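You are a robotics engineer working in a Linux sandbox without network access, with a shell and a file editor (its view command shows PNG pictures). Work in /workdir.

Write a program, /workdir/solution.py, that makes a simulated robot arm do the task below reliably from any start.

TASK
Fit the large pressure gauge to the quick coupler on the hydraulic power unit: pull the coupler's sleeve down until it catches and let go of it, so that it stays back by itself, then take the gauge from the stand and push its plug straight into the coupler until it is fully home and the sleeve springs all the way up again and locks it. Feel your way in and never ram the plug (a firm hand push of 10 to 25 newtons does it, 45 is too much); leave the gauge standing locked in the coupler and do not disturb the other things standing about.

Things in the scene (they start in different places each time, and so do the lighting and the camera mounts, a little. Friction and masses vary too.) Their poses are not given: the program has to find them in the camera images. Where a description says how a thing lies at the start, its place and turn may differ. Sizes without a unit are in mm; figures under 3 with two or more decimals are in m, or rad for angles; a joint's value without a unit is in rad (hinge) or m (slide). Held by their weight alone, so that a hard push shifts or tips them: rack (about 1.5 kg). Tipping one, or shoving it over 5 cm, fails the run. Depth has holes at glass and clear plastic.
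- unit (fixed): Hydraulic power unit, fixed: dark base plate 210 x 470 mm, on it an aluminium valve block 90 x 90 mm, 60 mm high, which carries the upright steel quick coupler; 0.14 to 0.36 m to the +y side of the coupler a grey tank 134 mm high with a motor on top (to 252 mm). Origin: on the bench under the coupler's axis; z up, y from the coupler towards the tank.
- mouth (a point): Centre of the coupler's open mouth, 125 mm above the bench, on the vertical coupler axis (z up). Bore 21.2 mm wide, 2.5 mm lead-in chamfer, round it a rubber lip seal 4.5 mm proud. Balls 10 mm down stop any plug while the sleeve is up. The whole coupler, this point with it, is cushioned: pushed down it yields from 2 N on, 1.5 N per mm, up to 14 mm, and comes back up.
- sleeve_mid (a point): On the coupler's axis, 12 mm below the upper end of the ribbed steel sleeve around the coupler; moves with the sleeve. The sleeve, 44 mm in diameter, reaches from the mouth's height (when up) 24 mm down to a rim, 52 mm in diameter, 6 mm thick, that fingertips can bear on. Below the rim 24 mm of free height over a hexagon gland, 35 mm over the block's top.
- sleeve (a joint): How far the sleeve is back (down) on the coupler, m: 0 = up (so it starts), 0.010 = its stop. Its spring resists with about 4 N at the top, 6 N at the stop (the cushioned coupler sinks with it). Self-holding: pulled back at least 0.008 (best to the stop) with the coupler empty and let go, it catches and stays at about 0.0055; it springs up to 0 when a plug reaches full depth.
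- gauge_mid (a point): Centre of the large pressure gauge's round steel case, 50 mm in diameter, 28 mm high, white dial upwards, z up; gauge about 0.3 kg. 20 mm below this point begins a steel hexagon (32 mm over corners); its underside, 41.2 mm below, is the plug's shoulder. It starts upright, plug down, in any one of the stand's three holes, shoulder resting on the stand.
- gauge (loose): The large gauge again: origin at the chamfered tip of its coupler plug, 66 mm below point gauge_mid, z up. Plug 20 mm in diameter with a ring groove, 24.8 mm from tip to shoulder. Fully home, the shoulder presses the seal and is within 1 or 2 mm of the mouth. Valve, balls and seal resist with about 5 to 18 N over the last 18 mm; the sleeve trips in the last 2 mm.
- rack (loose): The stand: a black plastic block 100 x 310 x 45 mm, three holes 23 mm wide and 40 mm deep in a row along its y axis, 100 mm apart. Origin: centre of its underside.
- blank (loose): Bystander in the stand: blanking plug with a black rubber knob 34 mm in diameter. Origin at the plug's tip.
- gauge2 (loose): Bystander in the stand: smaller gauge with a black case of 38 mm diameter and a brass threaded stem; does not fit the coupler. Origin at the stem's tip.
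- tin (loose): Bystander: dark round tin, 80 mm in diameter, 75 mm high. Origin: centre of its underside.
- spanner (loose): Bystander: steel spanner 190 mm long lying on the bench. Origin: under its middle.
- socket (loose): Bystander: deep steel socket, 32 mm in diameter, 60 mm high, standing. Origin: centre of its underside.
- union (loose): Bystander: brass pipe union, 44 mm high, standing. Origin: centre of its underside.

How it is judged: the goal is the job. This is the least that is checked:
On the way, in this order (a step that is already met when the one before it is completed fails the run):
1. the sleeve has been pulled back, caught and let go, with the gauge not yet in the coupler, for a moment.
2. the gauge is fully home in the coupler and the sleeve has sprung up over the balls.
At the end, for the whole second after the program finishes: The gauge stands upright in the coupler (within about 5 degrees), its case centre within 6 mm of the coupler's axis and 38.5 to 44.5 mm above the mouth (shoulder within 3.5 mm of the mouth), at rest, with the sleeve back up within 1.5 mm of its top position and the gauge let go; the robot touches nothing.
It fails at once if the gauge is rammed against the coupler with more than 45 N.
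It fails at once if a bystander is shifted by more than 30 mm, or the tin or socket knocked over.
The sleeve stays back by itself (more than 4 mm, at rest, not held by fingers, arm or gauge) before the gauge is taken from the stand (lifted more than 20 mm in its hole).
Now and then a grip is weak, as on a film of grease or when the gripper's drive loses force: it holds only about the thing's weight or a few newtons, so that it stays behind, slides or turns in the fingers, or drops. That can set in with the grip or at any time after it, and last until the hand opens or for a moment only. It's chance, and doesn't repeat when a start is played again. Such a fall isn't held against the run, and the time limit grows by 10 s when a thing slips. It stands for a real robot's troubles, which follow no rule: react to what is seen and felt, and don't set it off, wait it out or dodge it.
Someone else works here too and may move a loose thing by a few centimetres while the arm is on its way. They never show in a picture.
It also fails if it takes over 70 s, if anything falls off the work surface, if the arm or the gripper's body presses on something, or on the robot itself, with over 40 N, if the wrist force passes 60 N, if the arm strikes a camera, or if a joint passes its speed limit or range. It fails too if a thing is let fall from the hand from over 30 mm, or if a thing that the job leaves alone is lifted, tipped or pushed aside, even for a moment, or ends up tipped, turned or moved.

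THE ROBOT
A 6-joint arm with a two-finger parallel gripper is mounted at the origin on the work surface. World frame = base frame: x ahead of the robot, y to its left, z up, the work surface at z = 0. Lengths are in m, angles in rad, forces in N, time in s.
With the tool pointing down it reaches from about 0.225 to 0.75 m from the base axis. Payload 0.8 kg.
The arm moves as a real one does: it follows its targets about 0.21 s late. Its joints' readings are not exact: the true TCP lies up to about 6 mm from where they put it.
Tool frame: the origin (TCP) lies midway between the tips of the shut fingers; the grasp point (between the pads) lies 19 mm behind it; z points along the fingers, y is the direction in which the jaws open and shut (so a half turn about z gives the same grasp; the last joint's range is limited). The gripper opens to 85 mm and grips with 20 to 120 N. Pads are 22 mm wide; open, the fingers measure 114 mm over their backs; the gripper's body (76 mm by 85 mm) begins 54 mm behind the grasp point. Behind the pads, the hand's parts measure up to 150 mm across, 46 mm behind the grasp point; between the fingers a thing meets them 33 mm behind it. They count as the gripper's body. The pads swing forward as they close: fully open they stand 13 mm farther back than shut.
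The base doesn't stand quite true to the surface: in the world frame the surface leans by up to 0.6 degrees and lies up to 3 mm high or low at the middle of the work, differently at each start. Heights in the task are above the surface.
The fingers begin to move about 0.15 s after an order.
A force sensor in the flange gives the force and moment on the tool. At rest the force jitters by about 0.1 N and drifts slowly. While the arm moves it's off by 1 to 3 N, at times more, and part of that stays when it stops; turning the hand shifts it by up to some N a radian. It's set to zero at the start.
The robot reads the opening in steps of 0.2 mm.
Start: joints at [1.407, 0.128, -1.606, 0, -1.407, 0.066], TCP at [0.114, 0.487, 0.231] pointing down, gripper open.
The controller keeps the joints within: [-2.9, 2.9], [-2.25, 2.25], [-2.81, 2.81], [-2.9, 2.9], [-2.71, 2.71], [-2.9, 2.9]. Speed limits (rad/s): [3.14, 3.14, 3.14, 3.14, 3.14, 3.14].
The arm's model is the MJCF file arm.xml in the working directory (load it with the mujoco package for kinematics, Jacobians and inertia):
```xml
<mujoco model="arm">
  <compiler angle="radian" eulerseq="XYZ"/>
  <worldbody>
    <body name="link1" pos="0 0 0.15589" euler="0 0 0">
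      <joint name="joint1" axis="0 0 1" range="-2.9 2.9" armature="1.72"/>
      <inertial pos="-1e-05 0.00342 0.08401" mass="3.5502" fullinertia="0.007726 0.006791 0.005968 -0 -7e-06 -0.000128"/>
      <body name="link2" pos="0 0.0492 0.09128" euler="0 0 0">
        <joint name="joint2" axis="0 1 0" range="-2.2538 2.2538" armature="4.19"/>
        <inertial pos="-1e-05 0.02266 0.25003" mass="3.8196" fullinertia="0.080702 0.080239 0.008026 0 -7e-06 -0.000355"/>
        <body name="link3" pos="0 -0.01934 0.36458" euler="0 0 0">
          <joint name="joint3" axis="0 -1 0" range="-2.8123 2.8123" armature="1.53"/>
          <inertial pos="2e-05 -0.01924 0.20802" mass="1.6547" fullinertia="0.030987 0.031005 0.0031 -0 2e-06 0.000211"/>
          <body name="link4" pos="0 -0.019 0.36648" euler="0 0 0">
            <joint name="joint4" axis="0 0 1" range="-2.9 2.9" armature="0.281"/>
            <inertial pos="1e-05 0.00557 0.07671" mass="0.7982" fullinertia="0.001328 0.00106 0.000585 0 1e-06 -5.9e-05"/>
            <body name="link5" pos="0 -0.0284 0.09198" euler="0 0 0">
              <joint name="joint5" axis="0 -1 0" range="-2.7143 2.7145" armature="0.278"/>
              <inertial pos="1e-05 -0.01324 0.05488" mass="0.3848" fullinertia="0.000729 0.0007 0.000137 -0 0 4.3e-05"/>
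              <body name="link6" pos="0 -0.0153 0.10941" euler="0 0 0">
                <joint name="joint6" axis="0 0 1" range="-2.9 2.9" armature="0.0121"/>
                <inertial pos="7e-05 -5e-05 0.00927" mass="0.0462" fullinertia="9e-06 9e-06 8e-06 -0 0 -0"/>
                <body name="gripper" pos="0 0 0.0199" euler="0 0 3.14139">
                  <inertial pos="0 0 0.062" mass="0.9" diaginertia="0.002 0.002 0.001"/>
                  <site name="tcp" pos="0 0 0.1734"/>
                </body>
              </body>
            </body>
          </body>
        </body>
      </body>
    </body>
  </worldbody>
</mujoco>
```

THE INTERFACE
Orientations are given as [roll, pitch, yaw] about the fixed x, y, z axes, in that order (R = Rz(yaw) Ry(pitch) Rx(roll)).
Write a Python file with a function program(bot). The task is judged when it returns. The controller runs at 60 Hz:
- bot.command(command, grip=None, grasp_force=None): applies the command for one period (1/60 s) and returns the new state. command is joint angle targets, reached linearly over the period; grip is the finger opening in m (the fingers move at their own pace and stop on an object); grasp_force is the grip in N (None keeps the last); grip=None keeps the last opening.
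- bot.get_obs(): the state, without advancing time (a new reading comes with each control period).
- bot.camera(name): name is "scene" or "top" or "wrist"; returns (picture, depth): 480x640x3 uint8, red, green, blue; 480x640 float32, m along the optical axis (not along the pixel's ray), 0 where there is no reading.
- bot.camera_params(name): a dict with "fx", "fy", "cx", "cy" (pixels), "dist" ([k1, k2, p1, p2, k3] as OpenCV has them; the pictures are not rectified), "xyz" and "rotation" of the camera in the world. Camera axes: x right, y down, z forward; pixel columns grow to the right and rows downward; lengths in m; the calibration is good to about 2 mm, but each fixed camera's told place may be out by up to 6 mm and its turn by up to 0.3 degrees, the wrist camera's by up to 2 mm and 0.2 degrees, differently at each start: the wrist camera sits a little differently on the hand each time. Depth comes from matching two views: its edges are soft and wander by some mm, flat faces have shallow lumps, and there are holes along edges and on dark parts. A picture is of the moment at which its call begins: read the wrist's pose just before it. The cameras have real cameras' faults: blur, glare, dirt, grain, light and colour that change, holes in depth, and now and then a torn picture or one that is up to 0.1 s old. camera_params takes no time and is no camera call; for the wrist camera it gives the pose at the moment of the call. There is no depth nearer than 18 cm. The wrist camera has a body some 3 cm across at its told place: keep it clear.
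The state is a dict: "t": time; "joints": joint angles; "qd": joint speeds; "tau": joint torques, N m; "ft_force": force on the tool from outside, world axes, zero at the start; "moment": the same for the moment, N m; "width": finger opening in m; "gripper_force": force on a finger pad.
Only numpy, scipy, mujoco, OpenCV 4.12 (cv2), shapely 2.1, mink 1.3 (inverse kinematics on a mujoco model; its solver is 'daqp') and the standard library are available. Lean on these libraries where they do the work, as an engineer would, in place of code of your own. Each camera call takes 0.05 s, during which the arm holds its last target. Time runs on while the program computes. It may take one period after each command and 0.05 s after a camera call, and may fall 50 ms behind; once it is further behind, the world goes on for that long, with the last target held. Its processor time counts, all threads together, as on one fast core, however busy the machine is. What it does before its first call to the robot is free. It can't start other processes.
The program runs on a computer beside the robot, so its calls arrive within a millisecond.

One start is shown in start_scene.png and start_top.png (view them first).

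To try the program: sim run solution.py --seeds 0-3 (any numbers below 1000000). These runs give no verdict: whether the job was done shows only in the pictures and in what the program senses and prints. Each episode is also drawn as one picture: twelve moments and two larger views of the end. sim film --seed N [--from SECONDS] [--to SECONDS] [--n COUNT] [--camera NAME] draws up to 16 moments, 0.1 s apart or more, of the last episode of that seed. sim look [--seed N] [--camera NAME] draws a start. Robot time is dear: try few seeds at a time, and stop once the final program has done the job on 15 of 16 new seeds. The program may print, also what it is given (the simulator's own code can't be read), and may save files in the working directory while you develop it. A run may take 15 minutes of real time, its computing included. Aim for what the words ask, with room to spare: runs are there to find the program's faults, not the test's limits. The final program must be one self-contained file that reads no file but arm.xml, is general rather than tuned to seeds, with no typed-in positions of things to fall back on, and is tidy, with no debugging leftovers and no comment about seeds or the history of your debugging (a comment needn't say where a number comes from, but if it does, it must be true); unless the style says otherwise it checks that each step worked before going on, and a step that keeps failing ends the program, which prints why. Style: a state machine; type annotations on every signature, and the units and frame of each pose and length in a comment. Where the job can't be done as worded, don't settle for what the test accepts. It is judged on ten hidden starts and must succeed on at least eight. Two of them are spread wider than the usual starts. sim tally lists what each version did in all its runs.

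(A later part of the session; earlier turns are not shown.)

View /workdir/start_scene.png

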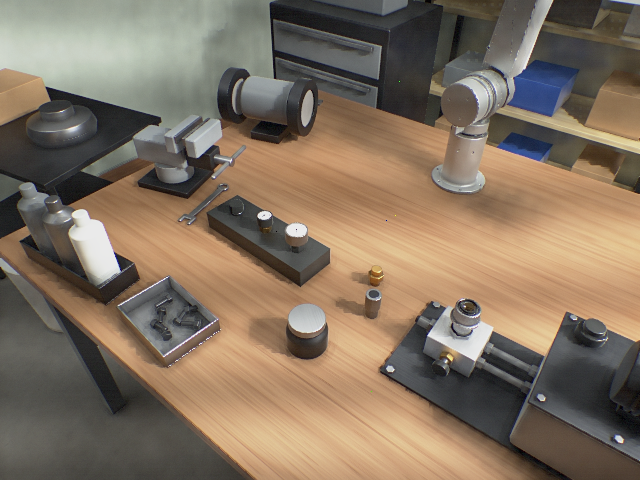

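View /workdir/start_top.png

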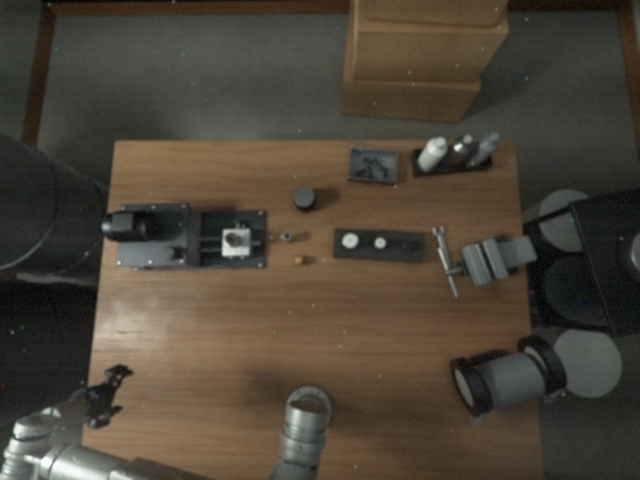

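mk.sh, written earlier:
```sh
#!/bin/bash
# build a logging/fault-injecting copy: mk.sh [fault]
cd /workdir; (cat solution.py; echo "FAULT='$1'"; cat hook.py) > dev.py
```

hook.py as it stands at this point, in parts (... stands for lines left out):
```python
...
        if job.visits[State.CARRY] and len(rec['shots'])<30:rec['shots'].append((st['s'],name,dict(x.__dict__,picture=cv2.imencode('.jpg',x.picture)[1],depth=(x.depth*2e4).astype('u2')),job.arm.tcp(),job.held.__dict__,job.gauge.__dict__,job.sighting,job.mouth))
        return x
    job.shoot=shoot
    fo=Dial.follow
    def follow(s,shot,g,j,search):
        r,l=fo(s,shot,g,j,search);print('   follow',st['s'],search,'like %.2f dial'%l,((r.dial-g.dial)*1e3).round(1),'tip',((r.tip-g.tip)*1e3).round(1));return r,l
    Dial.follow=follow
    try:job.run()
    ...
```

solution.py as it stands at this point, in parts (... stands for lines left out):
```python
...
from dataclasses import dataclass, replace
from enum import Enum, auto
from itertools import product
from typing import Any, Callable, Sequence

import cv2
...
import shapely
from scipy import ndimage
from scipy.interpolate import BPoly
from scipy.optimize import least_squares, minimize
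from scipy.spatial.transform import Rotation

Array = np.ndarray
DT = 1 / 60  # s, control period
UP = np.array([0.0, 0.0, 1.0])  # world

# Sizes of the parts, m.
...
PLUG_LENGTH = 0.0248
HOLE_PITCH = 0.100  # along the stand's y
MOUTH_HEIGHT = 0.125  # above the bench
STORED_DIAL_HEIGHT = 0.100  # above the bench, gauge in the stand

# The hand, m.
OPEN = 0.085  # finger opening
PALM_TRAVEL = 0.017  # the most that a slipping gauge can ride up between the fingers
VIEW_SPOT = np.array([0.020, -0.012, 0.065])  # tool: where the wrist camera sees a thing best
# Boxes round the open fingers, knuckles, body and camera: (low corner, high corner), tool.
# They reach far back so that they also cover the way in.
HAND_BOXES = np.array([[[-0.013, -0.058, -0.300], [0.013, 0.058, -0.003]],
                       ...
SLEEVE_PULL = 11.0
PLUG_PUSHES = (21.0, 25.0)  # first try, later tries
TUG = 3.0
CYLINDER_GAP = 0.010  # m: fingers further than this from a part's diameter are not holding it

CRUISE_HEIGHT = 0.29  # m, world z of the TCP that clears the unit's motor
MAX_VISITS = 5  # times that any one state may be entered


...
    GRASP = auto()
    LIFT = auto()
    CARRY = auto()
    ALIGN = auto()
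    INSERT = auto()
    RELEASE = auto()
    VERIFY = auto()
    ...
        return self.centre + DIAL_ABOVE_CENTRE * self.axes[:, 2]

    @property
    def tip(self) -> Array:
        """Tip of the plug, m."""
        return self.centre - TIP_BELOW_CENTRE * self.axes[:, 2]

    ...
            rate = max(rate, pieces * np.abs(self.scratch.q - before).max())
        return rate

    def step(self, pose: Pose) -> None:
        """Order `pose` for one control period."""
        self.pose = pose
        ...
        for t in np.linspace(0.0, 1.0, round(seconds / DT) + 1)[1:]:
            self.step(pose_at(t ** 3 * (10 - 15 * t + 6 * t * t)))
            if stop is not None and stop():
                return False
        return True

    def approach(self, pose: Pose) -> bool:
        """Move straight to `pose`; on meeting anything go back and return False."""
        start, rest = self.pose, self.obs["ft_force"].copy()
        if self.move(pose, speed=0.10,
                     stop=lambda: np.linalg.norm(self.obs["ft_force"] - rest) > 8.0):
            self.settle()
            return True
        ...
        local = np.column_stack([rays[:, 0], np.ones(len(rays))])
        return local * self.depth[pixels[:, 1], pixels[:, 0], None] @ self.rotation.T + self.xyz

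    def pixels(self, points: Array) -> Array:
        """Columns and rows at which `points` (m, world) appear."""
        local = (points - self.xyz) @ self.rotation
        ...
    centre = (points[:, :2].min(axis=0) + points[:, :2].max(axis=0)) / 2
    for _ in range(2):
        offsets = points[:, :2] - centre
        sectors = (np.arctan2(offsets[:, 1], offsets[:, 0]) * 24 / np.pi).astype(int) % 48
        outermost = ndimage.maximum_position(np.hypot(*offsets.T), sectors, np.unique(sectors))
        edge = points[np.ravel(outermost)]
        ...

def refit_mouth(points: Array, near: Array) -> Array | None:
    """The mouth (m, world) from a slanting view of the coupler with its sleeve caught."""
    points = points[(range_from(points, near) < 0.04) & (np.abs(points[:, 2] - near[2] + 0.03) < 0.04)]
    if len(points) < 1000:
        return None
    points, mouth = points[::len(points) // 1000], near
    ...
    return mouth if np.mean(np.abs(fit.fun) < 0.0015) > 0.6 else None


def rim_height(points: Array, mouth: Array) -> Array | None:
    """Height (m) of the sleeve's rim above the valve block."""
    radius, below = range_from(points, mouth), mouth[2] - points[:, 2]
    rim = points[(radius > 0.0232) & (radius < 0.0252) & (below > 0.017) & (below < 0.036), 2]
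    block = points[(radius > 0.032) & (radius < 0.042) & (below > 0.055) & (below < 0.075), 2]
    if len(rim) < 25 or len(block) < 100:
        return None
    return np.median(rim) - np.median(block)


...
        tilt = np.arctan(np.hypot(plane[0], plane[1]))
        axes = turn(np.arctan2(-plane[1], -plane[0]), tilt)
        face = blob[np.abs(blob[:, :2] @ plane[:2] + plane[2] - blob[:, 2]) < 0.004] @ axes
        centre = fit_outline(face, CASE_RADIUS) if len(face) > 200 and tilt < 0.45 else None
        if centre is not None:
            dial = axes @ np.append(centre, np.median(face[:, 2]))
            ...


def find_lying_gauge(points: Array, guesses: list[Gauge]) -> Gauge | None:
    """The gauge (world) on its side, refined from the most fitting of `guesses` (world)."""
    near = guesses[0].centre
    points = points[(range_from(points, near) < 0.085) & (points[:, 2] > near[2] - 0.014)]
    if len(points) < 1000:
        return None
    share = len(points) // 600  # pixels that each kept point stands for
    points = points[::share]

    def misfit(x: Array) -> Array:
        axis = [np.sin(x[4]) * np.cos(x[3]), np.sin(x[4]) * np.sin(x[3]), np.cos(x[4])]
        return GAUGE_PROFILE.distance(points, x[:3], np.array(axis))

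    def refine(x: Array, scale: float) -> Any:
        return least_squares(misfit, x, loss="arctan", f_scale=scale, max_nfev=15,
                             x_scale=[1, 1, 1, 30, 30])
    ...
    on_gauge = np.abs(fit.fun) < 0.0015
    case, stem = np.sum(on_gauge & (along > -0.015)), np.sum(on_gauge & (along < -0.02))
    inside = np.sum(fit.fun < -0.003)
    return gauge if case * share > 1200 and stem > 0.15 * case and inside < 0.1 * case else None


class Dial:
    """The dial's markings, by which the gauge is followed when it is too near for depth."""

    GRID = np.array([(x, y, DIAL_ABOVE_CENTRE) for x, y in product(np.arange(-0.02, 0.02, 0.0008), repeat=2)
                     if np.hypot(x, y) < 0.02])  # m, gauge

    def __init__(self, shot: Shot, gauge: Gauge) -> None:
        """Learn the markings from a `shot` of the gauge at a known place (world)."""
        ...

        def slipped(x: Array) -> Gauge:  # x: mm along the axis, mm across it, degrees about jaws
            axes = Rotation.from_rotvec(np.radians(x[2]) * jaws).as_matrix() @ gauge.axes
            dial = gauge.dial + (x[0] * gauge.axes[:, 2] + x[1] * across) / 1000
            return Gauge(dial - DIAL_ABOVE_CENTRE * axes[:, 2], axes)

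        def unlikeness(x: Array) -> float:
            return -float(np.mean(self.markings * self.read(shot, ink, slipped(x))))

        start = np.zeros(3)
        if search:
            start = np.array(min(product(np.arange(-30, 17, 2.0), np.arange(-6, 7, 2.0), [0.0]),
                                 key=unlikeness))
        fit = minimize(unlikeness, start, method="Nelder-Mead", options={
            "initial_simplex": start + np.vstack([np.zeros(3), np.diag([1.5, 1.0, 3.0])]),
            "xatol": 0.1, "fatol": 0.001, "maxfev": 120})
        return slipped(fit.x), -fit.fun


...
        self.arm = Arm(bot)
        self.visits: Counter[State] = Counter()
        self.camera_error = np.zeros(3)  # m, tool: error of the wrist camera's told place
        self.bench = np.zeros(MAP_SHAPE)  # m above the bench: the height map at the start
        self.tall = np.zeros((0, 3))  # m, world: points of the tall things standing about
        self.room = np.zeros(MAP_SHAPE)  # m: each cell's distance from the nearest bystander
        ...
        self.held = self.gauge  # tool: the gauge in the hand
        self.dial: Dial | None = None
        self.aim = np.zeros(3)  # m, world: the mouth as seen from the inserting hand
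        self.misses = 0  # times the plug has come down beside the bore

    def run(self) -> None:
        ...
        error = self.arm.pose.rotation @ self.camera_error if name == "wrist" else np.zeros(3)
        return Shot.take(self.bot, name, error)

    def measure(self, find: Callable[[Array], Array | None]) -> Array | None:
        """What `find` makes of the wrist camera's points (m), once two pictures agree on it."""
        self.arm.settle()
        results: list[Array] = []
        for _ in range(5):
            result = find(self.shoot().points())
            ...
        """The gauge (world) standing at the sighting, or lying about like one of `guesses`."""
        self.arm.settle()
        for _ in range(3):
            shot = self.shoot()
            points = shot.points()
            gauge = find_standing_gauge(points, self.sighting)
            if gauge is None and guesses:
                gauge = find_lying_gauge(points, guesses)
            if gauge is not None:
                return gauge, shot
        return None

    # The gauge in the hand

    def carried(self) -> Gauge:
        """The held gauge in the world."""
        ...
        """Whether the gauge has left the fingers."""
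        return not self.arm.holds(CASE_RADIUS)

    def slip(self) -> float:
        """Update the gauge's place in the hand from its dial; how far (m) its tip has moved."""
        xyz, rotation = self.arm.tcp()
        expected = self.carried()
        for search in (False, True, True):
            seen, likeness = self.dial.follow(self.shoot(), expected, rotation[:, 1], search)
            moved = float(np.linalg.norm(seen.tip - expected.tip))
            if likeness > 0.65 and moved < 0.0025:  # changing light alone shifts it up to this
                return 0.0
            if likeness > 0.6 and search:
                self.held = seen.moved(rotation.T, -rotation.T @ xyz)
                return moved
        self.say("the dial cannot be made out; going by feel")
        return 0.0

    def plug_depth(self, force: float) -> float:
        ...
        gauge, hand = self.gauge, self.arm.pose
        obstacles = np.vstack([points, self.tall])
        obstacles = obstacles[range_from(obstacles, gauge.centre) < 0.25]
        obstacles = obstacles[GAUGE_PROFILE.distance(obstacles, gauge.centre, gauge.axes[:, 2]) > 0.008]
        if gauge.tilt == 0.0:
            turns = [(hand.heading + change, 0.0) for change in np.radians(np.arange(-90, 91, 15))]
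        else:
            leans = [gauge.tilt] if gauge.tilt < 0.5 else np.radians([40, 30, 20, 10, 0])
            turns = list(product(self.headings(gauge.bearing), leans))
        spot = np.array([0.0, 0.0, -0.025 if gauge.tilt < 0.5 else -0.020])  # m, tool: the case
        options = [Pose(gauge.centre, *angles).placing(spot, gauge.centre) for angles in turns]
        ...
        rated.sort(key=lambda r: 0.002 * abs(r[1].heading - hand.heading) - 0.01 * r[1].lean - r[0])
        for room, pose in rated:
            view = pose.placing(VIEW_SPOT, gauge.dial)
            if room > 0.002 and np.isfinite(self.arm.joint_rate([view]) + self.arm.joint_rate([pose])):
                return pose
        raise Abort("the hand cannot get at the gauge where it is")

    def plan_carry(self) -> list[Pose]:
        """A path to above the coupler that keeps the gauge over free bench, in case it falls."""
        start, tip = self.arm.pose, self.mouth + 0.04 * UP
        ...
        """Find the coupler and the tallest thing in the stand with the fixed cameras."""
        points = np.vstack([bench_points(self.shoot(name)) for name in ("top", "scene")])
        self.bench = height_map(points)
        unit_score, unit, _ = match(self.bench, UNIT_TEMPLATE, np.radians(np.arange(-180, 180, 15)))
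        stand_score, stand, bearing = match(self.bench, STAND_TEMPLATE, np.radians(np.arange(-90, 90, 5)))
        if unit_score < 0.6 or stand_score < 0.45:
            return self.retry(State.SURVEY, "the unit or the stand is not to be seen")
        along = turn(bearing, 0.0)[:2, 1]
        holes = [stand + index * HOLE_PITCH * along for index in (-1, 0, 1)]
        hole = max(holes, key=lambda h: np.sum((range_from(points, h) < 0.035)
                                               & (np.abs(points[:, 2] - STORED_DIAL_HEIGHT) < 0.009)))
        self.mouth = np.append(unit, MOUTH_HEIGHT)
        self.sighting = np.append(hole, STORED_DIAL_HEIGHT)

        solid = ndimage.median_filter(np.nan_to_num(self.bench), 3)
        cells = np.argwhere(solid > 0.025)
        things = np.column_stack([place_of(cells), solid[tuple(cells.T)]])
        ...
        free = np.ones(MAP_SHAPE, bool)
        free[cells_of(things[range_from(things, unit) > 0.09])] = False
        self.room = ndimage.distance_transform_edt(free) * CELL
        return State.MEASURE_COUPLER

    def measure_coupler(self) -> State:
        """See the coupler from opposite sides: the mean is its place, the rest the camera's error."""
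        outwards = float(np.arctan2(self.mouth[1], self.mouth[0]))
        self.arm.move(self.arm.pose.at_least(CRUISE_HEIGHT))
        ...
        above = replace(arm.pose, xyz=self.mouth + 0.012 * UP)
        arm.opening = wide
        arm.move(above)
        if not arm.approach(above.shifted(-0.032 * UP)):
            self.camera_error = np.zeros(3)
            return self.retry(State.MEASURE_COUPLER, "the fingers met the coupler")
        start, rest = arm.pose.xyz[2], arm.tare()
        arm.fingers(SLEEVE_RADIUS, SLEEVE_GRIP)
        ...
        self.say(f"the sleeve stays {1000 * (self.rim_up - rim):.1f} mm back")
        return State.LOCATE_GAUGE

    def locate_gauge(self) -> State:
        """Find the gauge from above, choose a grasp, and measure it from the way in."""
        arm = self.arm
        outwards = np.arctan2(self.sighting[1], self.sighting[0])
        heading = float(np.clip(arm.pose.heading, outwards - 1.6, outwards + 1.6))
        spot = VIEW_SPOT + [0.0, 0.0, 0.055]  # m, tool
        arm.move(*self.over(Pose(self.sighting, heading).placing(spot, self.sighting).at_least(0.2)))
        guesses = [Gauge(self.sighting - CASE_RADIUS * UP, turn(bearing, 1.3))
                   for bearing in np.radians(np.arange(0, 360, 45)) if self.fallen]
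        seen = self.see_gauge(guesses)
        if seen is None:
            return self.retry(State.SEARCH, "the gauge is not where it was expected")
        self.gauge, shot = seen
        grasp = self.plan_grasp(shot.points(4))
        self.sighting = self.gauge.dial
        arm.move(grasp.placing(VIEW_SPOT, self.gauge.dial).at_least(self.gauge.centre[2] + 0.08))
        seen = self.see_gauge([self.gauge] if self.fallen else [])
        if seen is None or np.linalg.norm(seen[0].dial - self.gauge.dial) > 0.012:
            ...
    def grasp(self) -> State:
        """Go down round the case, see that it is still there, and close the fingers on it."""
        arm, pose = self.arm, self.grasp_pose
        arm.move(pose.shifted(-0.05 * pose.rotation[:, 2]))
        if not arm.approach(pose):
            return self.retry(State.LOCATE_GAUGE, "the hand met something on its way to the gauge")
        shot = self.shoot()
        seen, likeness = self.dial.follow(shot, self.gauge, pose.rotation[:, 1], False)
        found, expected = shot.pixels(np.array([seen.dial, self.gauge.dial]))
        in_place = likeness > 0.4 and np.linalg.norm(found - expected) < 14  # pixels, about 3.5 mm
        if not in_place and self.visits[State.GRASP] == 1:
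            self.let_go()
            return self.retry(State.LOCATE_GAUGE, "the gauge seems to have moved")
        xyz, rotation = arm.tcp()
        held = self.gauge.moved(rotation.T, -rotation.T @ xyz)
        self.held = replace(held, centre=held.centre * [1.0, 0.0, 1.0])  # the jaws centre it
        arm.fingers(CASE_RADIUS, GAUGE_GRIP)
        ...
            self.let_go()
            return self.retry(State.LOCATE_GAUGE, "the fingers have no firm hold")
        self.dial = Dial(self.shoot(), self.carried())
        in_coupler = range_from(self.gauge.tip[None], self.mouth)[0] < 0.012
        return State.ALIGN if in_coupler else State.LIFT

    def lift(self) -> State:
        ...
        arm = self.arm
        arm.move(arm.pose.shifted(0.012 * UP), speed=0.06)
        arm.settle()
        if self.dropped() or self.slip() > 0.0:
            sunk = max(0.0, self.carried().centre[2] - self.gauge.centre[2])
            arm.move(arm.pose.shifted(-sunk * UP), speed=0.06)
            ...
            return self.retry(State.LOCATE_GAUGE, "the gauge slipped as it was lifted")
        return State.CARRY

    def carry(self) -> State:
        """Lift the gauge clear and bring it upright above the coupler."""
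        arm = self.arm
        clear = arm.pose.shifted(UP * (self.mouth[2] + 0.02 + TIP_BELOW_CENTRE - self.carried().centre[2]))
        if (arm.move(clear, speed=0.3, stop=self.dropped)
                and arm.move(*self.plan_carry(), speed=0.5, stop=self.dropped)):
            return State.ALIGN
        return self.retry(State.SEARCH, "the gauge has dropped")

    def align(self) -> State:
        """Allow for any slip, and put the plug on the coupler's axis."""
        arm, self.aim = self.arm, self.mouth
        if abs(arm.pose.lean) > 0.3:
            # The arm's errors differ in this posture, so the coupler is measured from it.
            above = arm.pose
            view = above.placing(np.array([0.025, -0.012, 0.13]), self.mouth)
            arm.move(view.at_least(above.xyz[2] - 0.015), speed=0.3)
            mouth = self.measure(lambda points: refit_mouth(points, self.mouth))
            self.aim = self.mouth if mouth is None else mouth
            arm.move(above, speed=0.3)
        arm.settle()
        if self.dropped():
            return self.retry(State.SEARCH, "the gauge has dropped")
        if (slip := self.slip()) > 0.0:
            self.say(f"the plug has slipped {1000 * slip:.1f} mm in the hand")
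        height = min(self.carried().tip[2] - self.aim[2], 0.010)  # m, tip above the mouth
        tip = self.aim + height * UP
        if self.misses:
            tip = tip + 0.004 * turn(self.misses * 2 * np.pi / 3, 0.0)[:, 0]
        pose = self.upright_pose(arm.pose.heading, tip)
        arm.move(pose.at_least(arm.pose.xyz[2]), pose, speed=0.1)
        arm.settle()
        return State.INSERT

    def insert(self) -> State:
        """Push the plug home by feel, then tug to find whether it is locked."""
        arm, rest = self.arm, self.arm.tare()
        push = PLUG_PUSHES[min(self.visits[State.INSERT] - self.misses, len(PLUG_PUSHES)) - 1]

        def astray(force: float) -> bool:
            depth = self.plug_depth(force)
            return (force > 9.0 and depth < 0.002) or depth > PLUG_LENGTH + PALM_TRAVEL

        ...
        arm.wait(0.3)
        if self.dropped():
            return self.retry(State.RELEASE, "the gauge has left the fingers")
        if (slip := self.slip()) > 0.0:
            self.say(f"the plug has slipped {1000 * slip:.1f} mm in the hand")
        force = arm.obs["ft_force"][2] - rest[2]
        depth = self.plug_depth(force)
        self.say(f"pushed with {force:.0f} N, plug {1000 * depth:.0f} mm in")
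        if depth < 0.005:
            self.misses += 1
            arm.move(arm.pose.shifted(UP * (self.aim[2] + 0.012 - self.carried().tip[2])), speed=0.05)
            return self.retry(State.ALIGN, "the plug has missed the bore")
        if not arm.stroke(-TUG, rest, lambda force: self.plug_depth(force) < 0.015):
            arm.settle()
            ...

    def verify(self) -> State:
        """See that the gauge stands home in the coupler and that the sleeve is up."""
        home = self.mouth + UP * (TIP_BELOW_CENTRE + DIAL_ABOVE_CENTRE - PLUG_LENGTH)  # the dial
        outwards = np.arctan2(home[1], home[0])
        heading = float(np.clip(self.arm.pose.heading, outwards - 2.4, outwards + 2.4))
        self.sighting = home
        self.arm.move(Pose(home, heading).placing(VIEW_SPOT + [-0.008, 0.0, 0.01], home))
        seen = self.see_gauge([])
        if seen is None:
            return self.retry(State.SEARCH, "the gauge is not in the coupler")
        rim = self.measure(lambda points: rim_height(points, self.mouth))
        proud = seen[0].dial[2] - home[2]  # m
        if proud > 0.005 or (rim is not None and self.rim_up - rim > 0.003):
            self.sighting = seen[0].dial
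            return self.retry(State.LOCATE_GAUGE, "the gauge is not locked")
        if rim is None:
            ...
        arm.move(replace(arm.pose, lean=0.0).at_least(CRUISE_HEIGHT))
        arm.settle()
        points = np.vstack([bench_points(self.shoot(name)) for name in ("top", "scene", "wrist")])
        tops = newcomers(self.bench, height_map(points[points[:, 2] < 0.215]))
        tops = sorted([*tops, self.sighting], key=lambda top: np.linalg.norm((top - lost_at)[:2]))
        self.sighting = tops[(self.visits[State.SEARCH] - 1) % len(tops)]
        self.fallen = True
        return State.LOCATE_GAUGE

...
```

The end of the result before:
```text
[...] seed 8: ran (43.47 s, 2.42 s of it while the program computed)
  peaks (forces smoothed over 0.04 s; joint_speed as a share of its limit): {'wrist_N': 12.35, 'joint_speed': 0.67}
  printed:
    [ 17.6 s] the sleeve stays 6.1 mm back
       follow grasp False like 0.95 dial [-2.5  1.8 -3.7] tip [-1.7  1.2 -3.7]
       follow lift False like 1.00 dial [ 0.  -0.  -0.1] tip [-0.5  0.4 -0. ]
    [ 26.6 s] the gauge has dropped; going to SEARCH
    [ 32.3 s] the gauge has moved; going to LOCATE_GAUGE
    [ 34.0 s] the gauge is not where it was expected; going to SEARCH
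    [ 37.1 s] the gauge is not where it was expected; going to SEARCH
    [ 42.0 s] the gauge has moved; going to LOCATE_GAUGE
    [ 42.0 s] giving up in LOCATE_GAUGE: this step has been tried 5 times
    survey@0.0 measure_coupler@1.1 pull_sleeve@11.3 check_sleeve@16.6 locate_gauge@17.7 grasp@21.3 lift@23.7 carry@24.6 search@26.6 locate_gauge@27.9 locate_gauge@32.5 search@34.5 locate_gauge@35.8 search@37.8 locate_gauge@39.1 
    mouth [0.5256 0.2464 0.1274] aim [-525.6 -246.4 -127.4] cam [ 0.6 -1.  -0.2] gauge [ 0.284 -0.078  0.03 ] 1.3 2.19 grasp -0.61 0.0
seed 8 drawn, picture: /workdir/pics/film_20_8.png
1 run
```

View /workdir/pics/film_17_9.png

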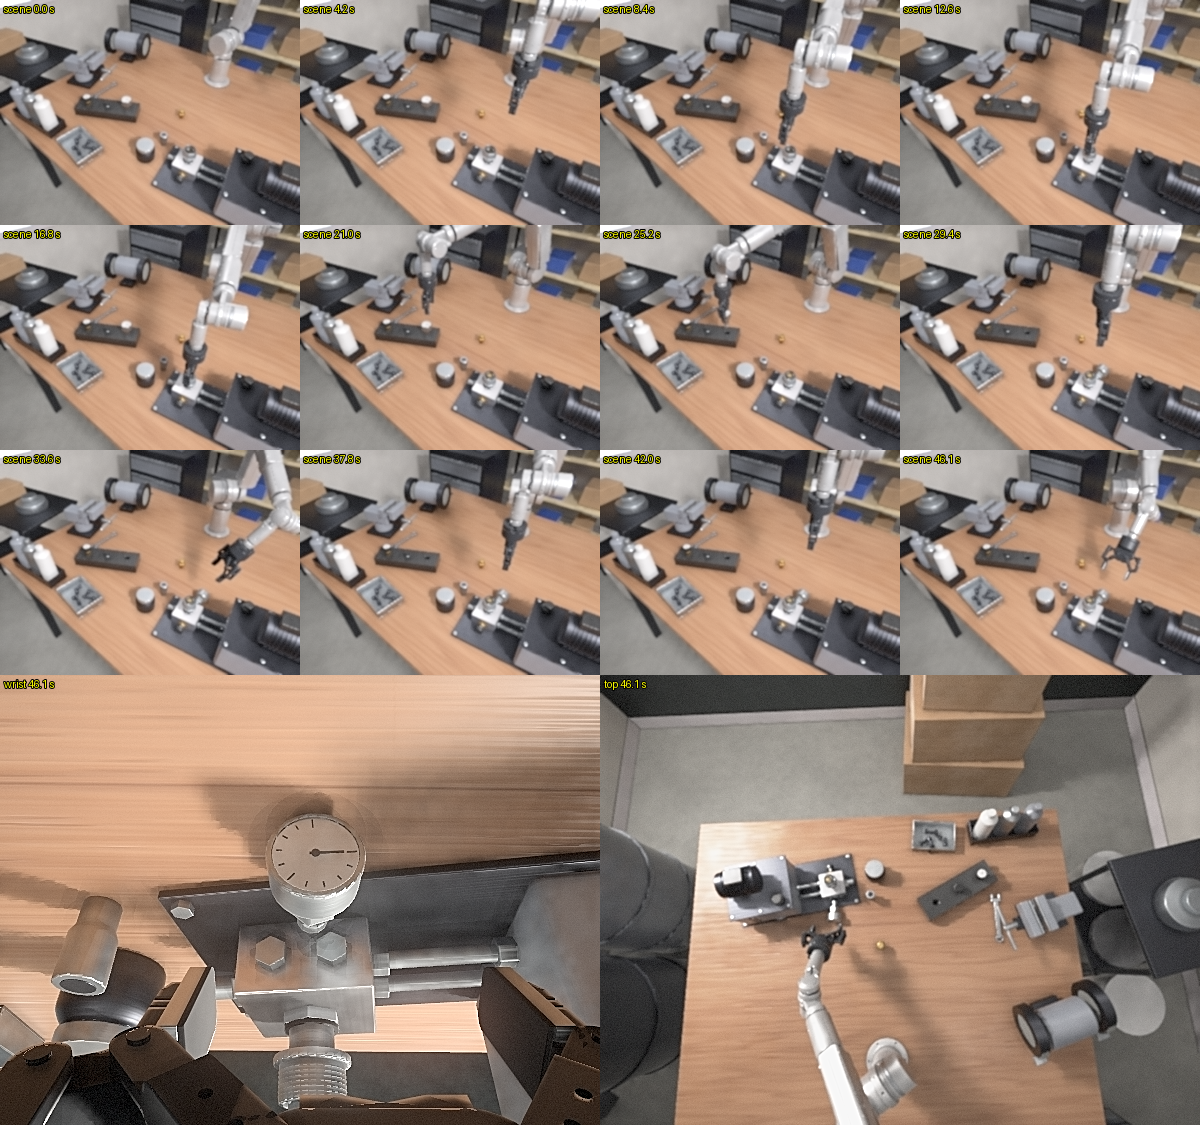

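```bash
cd /workdir; python - <<'E'
s=open('solution.py').read()
s=s.replace('''    """The gauge (world) on its side, refined from the most fitting of `guesses` (world)."""''','''    """The gauge (world) on its side, refined from the most fitting of `guesses` (world).

    With more than one guess the plug must be in view, since it tells the two ends apart.
    """''')
s=s.replace('''    return gauge if case * share > 1200 and stem > 0.15 * case and inside < 0.1 * case else None''','''    ends_known = len(guesses) == 1 or stem > 0.15 * case
    return gauge if case * share > 1200 and inside < 0.1 * case and ends_known else None''')
s=s.replace('''        self.sighting = self.gauge.dial
        arm.move(grasp''','''        self.sighting = self.gauge.top
        arm.move(grasp''')
s=s.replace("self.sighting = seen[0].dial","self.sighting = seen[0].top")
s=s.replace('''    @property
    def tip(self)''','''    @property
    def top(self) -> Array:
        """Middle of the case's upper side, standing or lying, m."""
        return self.dial if self.tilt < STANDING_TILT else self.centre + CASE_RADIUS * UP

    @property
    def tip(self)''')
s=s.replace("gauge.tilt < 0.5","gauge.tilt < STANDING_TILT").replace("tilt < 0.45","tilt < STANDING_TILT")
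s=s.replace("MAX_VISITS = 5","STANDING_TILT = 0.5  # rad: a gauge that leans more than this is lying\nMAX_VISITS = 5")
s=s.replace("PALM_TRAVEL = 0.017","PALM_TRAVEL = 0.028").replace("np.arange(-30, 17, 2.0)","np.arange(-30, 27, 2.0)")
open('solution.py','w').write(s)
E
cat > v4.py <<'E'
from solution import *
import pickle,glob,time,sys
np.set_printoptions(precision=1,suppress=True)
def load(f):
    d=pickle.load(open(f,'rb'))
    return [(s,n,Shot(**dict(x,picture=cv2.imdecode(x['picture'],1),depth=x['depth']/np.float32(2e4))),*r) for s,n,x,*r in d['shots']],d
if __name__=='__main__':
  for f in glob.glob('data/rdrop*'):
    for s,n,x,tcp,h,g,sight,m in load(f)[0]:
        if s!='locate_gauge':continue
        lean=abs(tcp[1][2,2])<.99;t=time.time()
        G=[Gauge(**g)] if lean else [Gauge(sight - CASE_RADIUS * UP, turn(b, 1.3)) for b in np.radians(np.arange(0, 360, 45))]
        r=find_lying_gauge(x.points(),G)
        print(lean,sight*1e3,r and (r.centre*1e3,r.tip*1e3,np.degrees([r.tilt,r.bearing])),round(time.time()-t,2))
E
python v4.py
```

```text
False [286.3 -81.   53.3] (array([283.6, -77.7,  30.3]), array([ 319.3, -130.1,   12.1]), array([ 74. , 124.2])) 0.28
True [276.1 -66.2  34.2] (array([284.1, -72.4,  30.3]), array([ 320.6, -124.4,   12.5]), array([ 74.3, 125.1])) 0.08
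True [276.1 -66.2  34.2] (array([284. , -72.3,  30.3]), array([ 320.5, -124.4,   12.4]), array([ 74.2, 125. ])) 0.08
True [276.1 -66.2  34.2] (array([284.1, -72.4,  30.5]), array([ 320.7, -124.3,   12.5]), array([ 74.2, 125.2])) 0.08
False [276.1 -66.2  34.2] None 0.31
False [276.1 -66.2  34.2] None 0.25
False [276.1 -66.2  34.2] None 0.26
False [276.1 -66.2  34.2] None 0.24
False [276.1 -66.2  34.2] None 0.25
False [276.1 -66.2  34.2] None 0.23
False [288.3 -80.5  54.3] (array([284.1, -78.5,  29.8]), array([ 320.8, -130.3,   11.9]), array([ 74.2, 125.3])) 0.2
True [276.3 -67.5  33.6] (array([283.8, -72.6,  30.5]), array([ 320.5, -124.4,   12.6]), array([ 74.3, 125.2])) 0.06
True [276.3 -67.5  33.6] (array([284. , -72.4,  30.3]), array([ 320.5, -124.3,   12.4]), array([ 74.2, 125.1])) 0.05
True [276.3 -67.5  33.6] (array([284. , -72.3,  30.4]), array([ 320.4, -124.5,   12.7]), array([ 74.5, 124.9])) 0.05
```

```bash
cd /workdir; rm data/r*; ./mk.sh drop; sim run dev.py --seeds 8-10
```

```text
seed 8: ran (57.58 s, 1.43 s of it while the program computed)
  peaks (forces smoothed over 0.04 s; joint_speed as a share of its limit): {'wrist_N': 17.81, 'joint_speed': 0.67}
  printed:
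    [ 17.6 s] the sleeve stays 6.0 mm back
       follow grasp False like 0.95 dial [-2.4  1.7 -3.6] tip [-1.   0.7 -3.6]
       follow lift False like 1.00 dial [-0.  0. -0.] tip [-0.6  0.4 -0. ]
    [ 27.0 s] the gauge has dropped; going to SEARCH
       follow grasp False like 0.91 dial [-0.6 -8.5 -2.9] tip [-0.5 -7.7 -5.3]
       follow lift False like 0.99 dial [-0.  -0.2 -0. ] tip [ 0.   0.1 -0.9]
       follow align False like 0.96 dial [-0.  -0.3  0.2] tip [0.4 4.9 0.3]
       follow align True like 0.95 dial [-0.  -0.1 -0. ] tip [0.4 5.  0.2]
    [ 41.0 s] the plug has slipped 5.0 mm in the hand
       follow insert False like 0.94 dial [0.  0.  0.2] tip [-0.  -0.5  0.2]
    [ 43.8 s] pushed with 12 N, plug -2 mm in
    [ 44.4 s] the plug has missed the bore; going to ALIGN
       follow align False like 0.94 dial [-0.  -0.1  0.2] tip [0.  0.7 0.2]
       follow insert False like 0.94 dial [-0.  -0.1  0.2] tip [0.  0.6 0.2]
    [ 51.8 s] pushed with 22 N, plug 23 mm in
    [ 56.2 s] shoulder 0.4 mm above the mouth, rim 1.2 mm below where it started
    [ 56.2 s] done: the gauge stands locked in the coupler
    survey@0.0 measure_coupler@1.0 pull_sleeve@11.4 check_sleeve@16.6 locate_gauge@17.7 grasp@21.3 lift@23.8 carry@24.6 search@27.0 locate_gauge@28.3 grasp@32.7 lift@35.1 carry@35.9 align@38.5 insert@42.2 align@44.4 insert@47.6 release@53.5 verify@54.6 
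    mouth [0.5257 0.2464 0.1274] aim [ 0.5 -3.1 -1.6] cam [ 0.6 -1.  -0.2] gauge [0.334 0.173 0.028] 1.28 1.5 grasp 1.5 0.7
seed 9: ran (43.15 s, 1.13 s of it while the program computed)
  peaks (forces smoothed over 0.04 s; joint_speed as a share of its limit): {'wrist_N': 12.3, 'joint_speed': 0.67}
  printed:
    [ 18.1 s] the sleeve stays 6.2 mm back
       follow grasp False like 0.91 dial [ 0.1 -0.5  2.2] tip [ 0.9 -3.3  2.2]
       follow lift False like 1.00 dial [ 0. -0.  0.] tip [ 0.  -0.1  0. ]
    [ 27.3 s] the gauge has dropped; going to SEARCH
       follow grasp False like 0.91 dial [ 7.6 -1.7 -3.6] tip [ 7.6 -1.7 -3.6]
       follow lift False like 0.98 dial [ 0.3 -0.1 -0.1] tip [ 0.1 -0.  -0.9]
    [ 41.9 s] giving up in ALIGN: the arm cannot reach [0.721 0.121 0.22 ]
    survey@0.0 measure_coupler@1.0 pull_sleeve@11.8 check_sleeve@17.2 locate_gauge@18.2 grasp@21.2 lift@23.7 carry@24.5 search@27.3 locate_gauge@28.6 grasp@35.1 lift@37.6 carry@38.6 align@41.9 
    mouth [0.6554 0.1866 0.1258] aim [0. 0. 0.] cam [ 1.3  0.4 -0.1] gauge [0.313 0.189 0.029] 1.28 2.93 grasp 2.93 0.7
seed 10: ran (52.46 s, 1.24 s of it while the program computed)
  peaks (forces smoothed over 0.04 s; joint_speed as a share of its limit): {'wrist_N': 19.47, 'joint_speed': 0.67}
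  printed:
    [ 18.1 s] the sleeve stays 6.3 mm back
       follow grasp False like 0.88 dial [ 0.2 -1.   2.2] tip [  2.8 -13.5   3.2]
       follow lift False like 1.00 dial [ 0. -0.  0.] tip [ 0. -0.  0.]
    [ 26.6 s] the gauge has dropped; going to SEARCH
       follow grasp False like 0.84 dial [-0.4 -2.9  6.2] tip [ 0.   0.3 28.3]
       follow lift False like 0.99 dial [ 0.   0.2 -0.4] tip [0.1 0.5 0.4]
       follow align False like 0.96 dial [ 0.1 -0.3 -0.3] tip [ 0.1 -0.4 -0.3]
       follow insert False like 0.96 dial [ 0.  -0.1  0.2] tip [-0.3  1.2  0.2]
    [ 45.8 s] pushed with 21 N, plug 25 mm in
    [ 51.1 s] shoulder 1.2 mm above the mouth, rim 0.5 mm below where it started
    [ 51.1 s] done: the gauge stands locked in the coupler
    survey@0.0 measure_coupler@1.1 pull_sleeve@11.6 check_sleeve@17.1 locate_gauge@18.2 grasp@21.3 lift@23.8 carry@24.6 search@26.6 locate_gauge@27.9 grasp@30.9 lift@33.3 carry@34.1 align@36.7 insert@40.9 release@47.8 verify@48.9 
    mouth [0.6332 0.1279 0.1289] aim [0. 0. 0.] cam [ 0.1 -1.9 -0.2] gauge [ 0.602 -0.053  0.031] 1.29 -1.7 grasp -1.7 0.0
seed 8 drawn, picture: /workdir/pics/film_23_8.png
seed 9 drawn, picture: /workdir/pics/film_23_9.png
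seed 10 drawn, picture: /workdir/pics/film_23_10.png
3 run
```

```bash
cd /workdir; python - <<'E'
s=open('solution.py').read()
def R(a,b):
    global s
    assert s.count(a)==1,(s.count(a),a)
    s=s.replace(a,b)
def between(a,b,new):
    global s
    i=s.index(a);j=s.index(b,i);s=s[:i]+new+s[j:]
R("    ALIGN = auto()\n","    SIGHT_COUPLER = auto()\n    ALIGN = auto()\n")
R('''# Boxes round the open''','''HELD_VIEW_SPOT = np.array([0.025, -0.012, 0.130])  # tool: the same, past a gauge in the hand
# Boxes round the open''')
R('''TUG = 3.0
CYLINDER_GAP = 0.010  # m: fingers further than this from a part's diameter are not holding it
''','''TUG = 3.0
GAUGE_WEIGHT = 3.0
''')
R("PALM_TRAVEL =","CYLINDER_GAP = 0.010  # fingers further than this from a part's diameter are not holding it\nPALM_TRAVEL =")
R('''    def step(self, pose''','''    def can_follow(self, *poses: Pose) -> bool:
        """Whether the path is within reach and needs no wild swing of a joint."""
        return self.joint_rate(poses) < 9.0

    def step(self, pose''')
R("if self.move(pose, speed=0.10,\n                     stop=lambda: np.linalg.norm(self.obs[\"ft_force\"] - rest) > 8.0):",
  "if self.move(pose, speed=0.07,\n                     stop=lambda: np.linalg.norm(self.obs[\"ft_force\"] - rest) > 9.0):")
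R("sectors = (np.arctan2(offsets[:, 1], offsets[:, 0]) * 24 / np.pi).astype(int) % 48","sectors = (np.arctan2(offsets[:, 1], offsets[:, 0]) // (np.pi / 24)).astype(int) % 48")
R('''    points = points[(range_from(points, near) < 0.04) & (np.abs(points[:, 2] - near[2] + 0.03) < 0.04)]
''','''    below = near[2] - points[:, 2]
    points = points[(range_from(points, near) < 0.04) & (below > -0.01) & (below < 0.07)]
''')
R("def rim_height(points: Array, mouth: Array) -> Array | None:\n    \"\"\"Height (m) of the sleeve's rim above the valve block.\"\"\"","def rim_height(points: Array, mouth: Array) -> float | None:\n    \"\"\"Height (m) of the sleeve's rim above the valve block, for a `mouth` (m, world).\"\"\"")
R("return np.median(rim) - np.median(block)","return float(np.median(rim) - np.median(block))")
R("def measure(self, find: Callable[[Array], Array | None]) -> Array | None:","def measure(self, find: Callable[[Array], Reading | None]) -> Reading | None:")
R("results: list[Array] = []","results: list[Reading] = []")
R("from typing import Any, Callable, Sequence","from typing import Any, Callable, Sequence, TypeVar")
R("Array = np.ndarray\n","Array = np.ndarray\nReading = TypeVar(\"Reading\", float, Array)\n")
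R("from scipy.optimize import least_squares","from scipy.optimize import OptimizeResult, least_squares")
R("def refine(x: Array, scale: float) -> Any:","def refine(x: Array, scale: float) -> OptimizeResult:")
R("def misfit(x: Array) -> Array:\n","def misfit(x: Array) -> Array:  # x: centre (m, world), bearing and tilt (rad)\n")
R('''    GRID = np.array([(x, y, DIAL_ABOVE_CENTRE) for x, y in product(np.arange(-0.02, 0.02, 0.0008), repeat=2)
''','''    GRID = np.array([(x, y, DIAL_ABOVE_CENTRE)
                     for x, y in product(np.arange(-0.02, 0.02, 0.0008), repeat=2)
''')
R('''            dial = gauge.dial + (x[0] * gauge.axes[:, 2] + x[1] * across) / 1000
            return Gauge(dial - DIAL_ABOVE_CENTRE * axes[:, 2], axes)

        def unlikeness(x: Array) -> float:
            return -float(np.mean(self.markings * self.read(shot, ink, slipped(x))))
''','''            return Gauge(gauge.centre + (x[0] * gauge.axes[:, 2] + x[1] * across) / 1000, axes)

        def likeness(x: Array) -> float:
            return float(np.mean(self.markings * self.read(shot, ink, slipped(x))))

        def cost(x: Array) -> float:  # of fits that look alike, the least turned is preferred
            return 0.0002 * x[2] ** 2 + 0.001 * x[1] ** 2 - likeness(x)
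''')
R("key=unlikeness))","key=cost))");R("minimize(unlikeness,","minimize(cost,");R("return slipped(fit.x), -fit.fun","return slipped(fit.x), likeness(fit.x)")
R('''    def pixels(self, points''','''    def apart(self, first: Array, second: Array) -> float:
        """How many pixels apart two points (m, world) appear."""
        return float(np.linalg.norm(np.diff(self.pixels(np.array([first, second])), axis=0)))

    def pixels(self, points''')
R('''        self.misses = 0''','''        self.rest = np.zeros(3)  # N, world: the force reading with the gauge hanging free
        self.doubted = np.full(3, np.inf)  # m, world: where the gauge last seemed to have moved
        self.searched: list[Array] = []  # m, world: places where the gauge was sought in vain
        self.misses = 0''')
between('''            seen, likeness = self.dial.follow(self.shoot(), expected''','''        self.say("the dial cannot''','''            shot = self.shoot()
            seen, likeness = self.dial.follow(shot, expected, rotation[:, 1], search)
            # Changing light alone makes the dial seem to move by up to these amounts.
            if (likeness > 0.65 and shot.apart(seen.dial, expected.dial) < 3.5
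                    and np.linalg.norm(seen.dial - expected.dial) < 0.002):
                return 0.0
            if likeness > 0.6 and search:
                self.held = seen.moved(rotation.T, -rotation.T @ xyz)
                return float(np.linalg.norm(seen.tip - expected.tip))
''')
R('''    # The gauge in the hand
''','''    def gauge_has_moved(self) -> bool:
        """Whether the dial is off its measured place, unless a second measurement upheld that."""
        if np.linalg.norm(self.doubted - self.gauge.centre) < 0.002:
            return False
        for _ in range(2):
            shot = self.shoot()
            seen, likeness = self.dial.follow(shot, self.gauge, self.arm.pose.rotation[:, 1], False)
            if likeness > 0.4 and shot.apart(seen.dial, self.gauge.dial) < 14:  # about 4 mm
                return False
        self.doubted = self.gauge.centre
        return True

    # The gauge in the hand
''')
R('''        obstacles = obstacles[GAUGE_PROFILE.distance(obstacles, gauge.centre, gauge.axes[:, 2]) > 0.008]
''','''        from_gauge = GAUGE_PROFILE.distance(obstacles, gauge.centre, gauge.axes[:, 2])
        obstacles = obstacles[from_gauge > 0.008]
''')
R('''        spot = np.array([0.0, 0.0, -0.025 if gauge.tilt < STANDING_TILT else -0.020])  # m, tool: the case
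''','''        # m, tool: the centre of the case in the hand
        spot = np.array([0.0, 0.0, -0.025 if gauge.tilt < STANDING_TILT else -0.020])
''')
R("if room > 0.002 and np.isfinite(self.arm.joint_rate([view]) + self.arm.joint_rate([pose])):","if room > 0.002 and self.arm.can_follow(view) and self.arm.can_follow(pose):")
between("    def plan_carry","    # States",'''    def coupler_view(self, above: Pose) -> Pose:
        """Where a hand that holds the gauge at `above`, leaning, can see the coupler past it."""
        return above.placing(HELD_VIEW_SPOT, self.mouth).at_least(above.xyz[2] - 0.015)

    def hazard(self, poses: list[Pose]) -> float:
        """Length of a path (m), weighted where a falling gauge would land badly."""
        pose_at = self.arm.path(poses)
        track = np.array([pose_at(share).xyz for share in np.linspace(0.0, 1.0, 25)])
        near_things = np.exp(-(self.room[cells_of(track[1:])] / 0.08) ** 2)
        near_base = np.hypot(track[1:, 0], track[1:, 1]) < 0.29
        lengths = np.linalg.norm(np.diff(track, axis=0), axis=1)
        return float(lengths @ (1.0 + 10.0 * near_things + 10.0 * near_base))

    def plan_carry(self) -> list[Pose]:
        """A path to above the coupler that keeps the gauge over free bench where it can."""
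        start = self.arm.pose
        bulges = [np.array([-length, 0.0, 0.0]) for length in (0.0, 0.12, 0.24, 0.36)]  # m, world
        for change in sorted(np.radians(np.arange(-180, 181, 20)), key=abs):
            end = self.upright_pose(start.heading + change, self.mouth + 0.04 * UP)
            later = [end.shifted(-0.08 * UP)]
            if abs(end.lean) > SLANTED_HAND:
                later.append(self.coupler_view(end))
            if not all(clearance(pose, self.tall) > 0.015 and self.arm.can_follow(end, end, pose)
                       for pose in later):
                continue
            paths = [[start.shifted(first).at_least(end.xyz[2]), end.shifted(second), end]
                     for first, second in product(bulges, repeat=2)]
            for path in (min(paths, key=self.hazard), paths[0]):
                if self.arm.can_follow(*path):
                    return path
        raise Abort("the arm cannot hold the gauge upright over the coupler")

''')
R("MAX_VISITS = 5","SLANTED_HAND = 0.3  # rad: beyond this lean the arm's errors differ from the upright hand's\nMAX_VISITS = 5")
R('''        unit_score, unit, _ = match(self.bench, UNIT_TEMPLATE, np.radians(np.arange(-180, 180, 15)))
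        stand_score, stand, bearing = match(self.bench, STAND_TEMPLATE, np.radians(np.arange(-90, 90, 5)))
''','''        unit_score, unit, _ = match(self.bench, UNIT_TEMPLATE, np.radians(range(-180, 180, 15)))
        stand_score, stand, bearing = match(self.bench, STAND_TEMPLATE, np.radians(range(0, 180, 5)))
''')
between("        hole = max(holes","        self.mouth = np.append(unit",'''        dial_high = points[np.abs(points[:, 2] - STORED_DIAL_HEIGHT) < 0.009]
        hole = max(holes, key=lambda place: np.sum(range_from(dial_high, place) < 0.035))
''')
between("        solid = ndimage.median_filter","        return State.MEASURE_COUPLER",'''        places = place_of(np.argwhere(np.ones(MAP_SHAPE)))
        self.bench[range_from(places, hole).reshape(MAP_SHAPE) < 0.045] = STAND_HEIGHT
        heights = ndimage.median_filter(np.nan_to_num(self.bench), 3).ravel()
        self.tall = np.column_stack([places, heights])[
            (heights > 0.11) & (range_from(places, unit) > 0.05)]
        taken = (heights > 0.025) & (range_from(places, unit) > 0.09)
        self.room = ndimage.distance_transform_edt(~taken.reshape(MAP_SHAPE)) * CELL
''')
R("# m above the bench: the height map at the start","# m above the bench: height map, less the gauge")
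R("STORED_DIAL_HEIGHT = 0.100","STAND_HEIGHT = 0.045  # above the bench\nSTORED_DIAL_HEIGHT = 0.100")
R('''        if not arm.approach(above.shifted(-0.032 * UP)):
            self.camera_error = np.zeros(3)
            return self.retry(State.MEASURE_COUPLER, "the fingers met the coupler")
''','''        if not arm.approach(above.shifted(-0.032 * UP)):
            return self.retry(State.PULL_SLEEVE, "the fingers met something on their way down")
''')
R('''"""See the coupler from opposite sides: the mean is its place, the rest the camera's error."""''','''"""See the coupler from opposite sides, which also reveals the wrist camera's error."""''')
R('''        arm.move(*self.over(Pose(self.sighting, heading).placing(spot, self.sighting).at_least(0.2)))
''','''        view = Pose(self.sighting, heading).placing(spot, self.sighting).at_least(0.2)
        arm.move(*self.over(view))
''')
R('''        if seen is None:
            return self.retry(State.SEARCH, "the gauge is not where''','''        if seen is None:
            self.searched.append(self.sighting)
            return self.retry(State.SEARCH, "the gauge is not where''')
between('''        arm.move(pose.shifted(-0.05''','''        xyz, rotation = arm.tcp()
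        held =''','''        arm.move(pose.shifted(-0.04 * pose.rotation[:, 2]))
        arm.settle()
        if self.gauge_has_moved():
            return self.retry(State.LOCATE_GAUGE, "the gauge seems to have moved")
        if not arm.approach(pose) or self.gauge_has_moved():
            self.let_go()
            return self.retry(State.LOCATE_GAUGE, "the hand did not come down round the gauge")
        self.rest = arm.tare() - GAUGE_WEIGHT * UP
''')
R('''        in_coupler = range_from(self.gauge.tip[None], self.mouth)[0] < 0.012
''','''        self.aim, self.searched = self.mouth, []
        in_coupler = np.linalg.norm((self.gauge.tip - self.mouth)[:2]) < 0.008
''')
between("    def carry(self)","    def insert(self)",'''    def carry(self) -> State:
        """Lift the gauge clear and bring it upright above the coupler."""
        arm = self.arm
        rise = self.mouth[2] + 0.02 + TIP_BELOW_CENTRE - self.carried().centre[2]  # m
        if not (arm.move(arm.pose.shifted(max(rise, 0.0) * UP), speed=0.3, stop=self.dropped)
                and arm.move(*self.plan_carry(), speed=0.5, stop=self.dropped)):
            return self.retry(State.SEARCH, "the gauge has dropped")
        return State.SIGHT_COUPLER if abs(arm.pose.lean) > SLANTED_HAND else State.ALIGN

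    def sight_coupler(self) -> State:
        """Measure the coupler anew from the slanted posture that a lying gauge calls for."""
        above = self.arm.pose
        self.arm.move(self.coupler_view(above), speed=0.3)
        mouth = self.measure(lambda points: refit_mouth(points, self.mouth))
        if mouth is None:
            self.say("the coupler cannot be made out from here; going by feel")
        else:
            self.aim = mouth
        self.arm.move(above, speed=0.3)
        return State.ALIGN

    def align(self) -> State:
        """Allow for any slip, and put the plug on the coupler's axis."""
        arm = self.arm
        arm.settle()
        if self.dropped():
            return self.retry(State.SEARCH, "the gauge has dropped")
        self.slip()
        height = min(self.carried().tip[2] - self.aim[2], 0.010)  # m, tip above the mouth
        hanging_free = height > 0.006
        tip = self.aim + height * UP
        if self.misses and hanging_free:  # feel round the aim
            tip = tip + 0.004 * turn(self.misses * 2 * np.pi / 3, 0.0)[:, 0]
        pose = self.upright_pose(arm.pose.heading, tip)
        arm.move(pose.at_least(arm.pose.xyz[2]), pose, speed=0.1)
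        arm.settle()
        if hanging_free:
            self.rest = arm.tare()
        return State.INSERT

''')
R("arm, rest = self.arm, self.arm.tare()","arm, rest = self.arm, self.rest")
R('''        if (slip := self.slip()) > 0.0:
            self.say(f"the plug has slipped {1000 * slip:.1f} mm in the hand")
        force =''','''        self.slip()
        force =''')
R('''    def slip(self) -> float:
        """Update the gauge's place in the hand from its dial; how far (m) its tip has moved."""''','''    def track_slip(self) -> bool:
        """Update the gauge's place in the hand from its dial; True if it has slipped."""''')
R('''                return 0.0
            if likeness > 0.6 and search:''','''                return False
            if likeness > 0.6 and search:''')
R('''                return float(np.linalg.norm(seen.tip - expected.tip))
''','''                moved = np.linalg.norm(seen.tip - expected.tip)  # m
                self.say(f"the gauge has slipped {1000 * moved:.0f} mm in the hand")
                return True
''')
R('''going by feel")
        return 0.0''','''going by feel")
        return False''')
s=s.replace("self.slip() > 0.0","self.track_slip()").replace("self.slip()","self.track_slip()")
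R('''            arm.move(arm.pose.shifted(UP * (self.aim[2] + 0.012 - self.carried().tip[2])), speed=0.05)
''','''            rise = self.aim[2] + 0.012 - self.carried().tip[2]  # m
            arm.move(arm.pose.shifted(rise * UP), speed=0.05)
''')
R('''        home = self.mouth + UP * (TIP_BELOW_CENTRE + DIAL_ABOVE_CENTRE - PLUG_LENGTH)  # the dial
''','''        # m, world: the dial of a gauge that is fully home
        home = self.mouth + UP * (TIP_BELOW_CENTRE + DIAL_ABOVE_CENTRE - PLUG_LENGTH)
''')
between("        tops = newcomers(self.bench","        self.fallen = True",'''        tops = [top for top in newcomers(self.bench, height_map(points[points[:, 2] < 0.215]))
                if all(np.linalg.norm(top - place) > 0.025 for place in self.searched)]
        if not tops:
            return self.retry(State.SEARCH, "the gauge is not to be seen")
        self.sighting = min(tops, key=lambda top: np.linalg.norm((top - lost_at)[:2]))
''')
R("MAX_VISITS = 5","MAX_VISITS = 6")
open('solution.py','w').write(s)
h=open('hook.py').read()
h=h.replace("    fo=Dial.follow","""    sg=job.see_gauge
    def see(g):
        r=sg(g)
        if r:print('   seen off',((r[0].top-job.sighting)*1e3).round(0))
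        return r
    job.see_gauge=see
    fo=Dial.follow""").replace("print('   follow'","(search or l<.75) and print('   follow'")
open('hook.py','w').write(h)
E
awk 'length>100{print FILENAME": "FNR}' solution.py
cat > reach.py <<'E'
from solution import *
class B:
    def __init__(s):s.q=np.array([1.407, 0.128, -1.606, 0, -1.407, 0.066]);s.t=0;s.v=0
    def get_obs(s):return dict(joints=s.q,t=s.t,qd=np.zeros(6))
    def command(s,q,*a):s.v=max(s.v,abs(q-s.q).max()*60);s.q=q;s.t+=DT;return s.get_obs()
for r,b,g in [(.74,.2,(.7,-.2)),(.75,.5,(.55,-.5)),(.77,.4,(.3,-.45)),(.36,.1,(.3,-.1)),(.4,.8,(.4,.0)),(.33,.5,(.6,-.4)),(.7,.7,(.35,-.55))]:
    bot=B();j=Job(bot);a=j.arm;j.mouth=m=np.array([r*np.cos(b),r*np.sin(b),.13]);st='c';j.room=np.ones(MAP_SHAPE)
    try:
        a.move(a.pose.at_least(CRUISE_HEIGHT));p=Pose(m,b+np.pi/2).placing(VIEW_SPOT,m);a.move(*[p.at_least(CRUISE_HEIGHT)]*3,p);st='c2';a.move(Pose(m,b-np.pi/2).placing(VIEW_SPOT,m))
        st='g';j.sighting=G=np.array([*g,.1]);o=np.arctan2(g[1],g[0]);h=np.clip(a.pose.heading,o-1.6,o+1.6)
        a.move(*j.over(Pose(G,h).placing(VIEW_SPOT+[0,0,.055],G)));a.move(Pose(G+[0,0,.09],h));j.held=Gauge(np.array([0,0,-.025]),np.diag([1.,-1,-1]));st='carry';a.move(*j.plan_carry())
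        st='ver';H=m+[0,0,.055];a.move(Pose(H,np.clip(a.pose.heading,b-2.4,b+2.4)).placing(VIEW_SPOT+[-.008,0,.01],H));print(r,b,'ok',round(bot.t,1),round(bot.v,2))
    except Abort as e:print(r,b,st,e)
E
python reach.py
```

```text
solution.py: 564
solution.py: 871
0.74 0.2 ok 12.4 2.19
0.75 0.5 ok 15.9 19.39
0.77 0.4 c the arm cannot reach [0.728 0.286 0.195]
0.36 0.1 ok 9.5 2.2
0.4 0.8 ok 11.1 2.2
0.33 0.5 ok 12.6 2.19
0.7 0.7 ok 16.6 2.2
```

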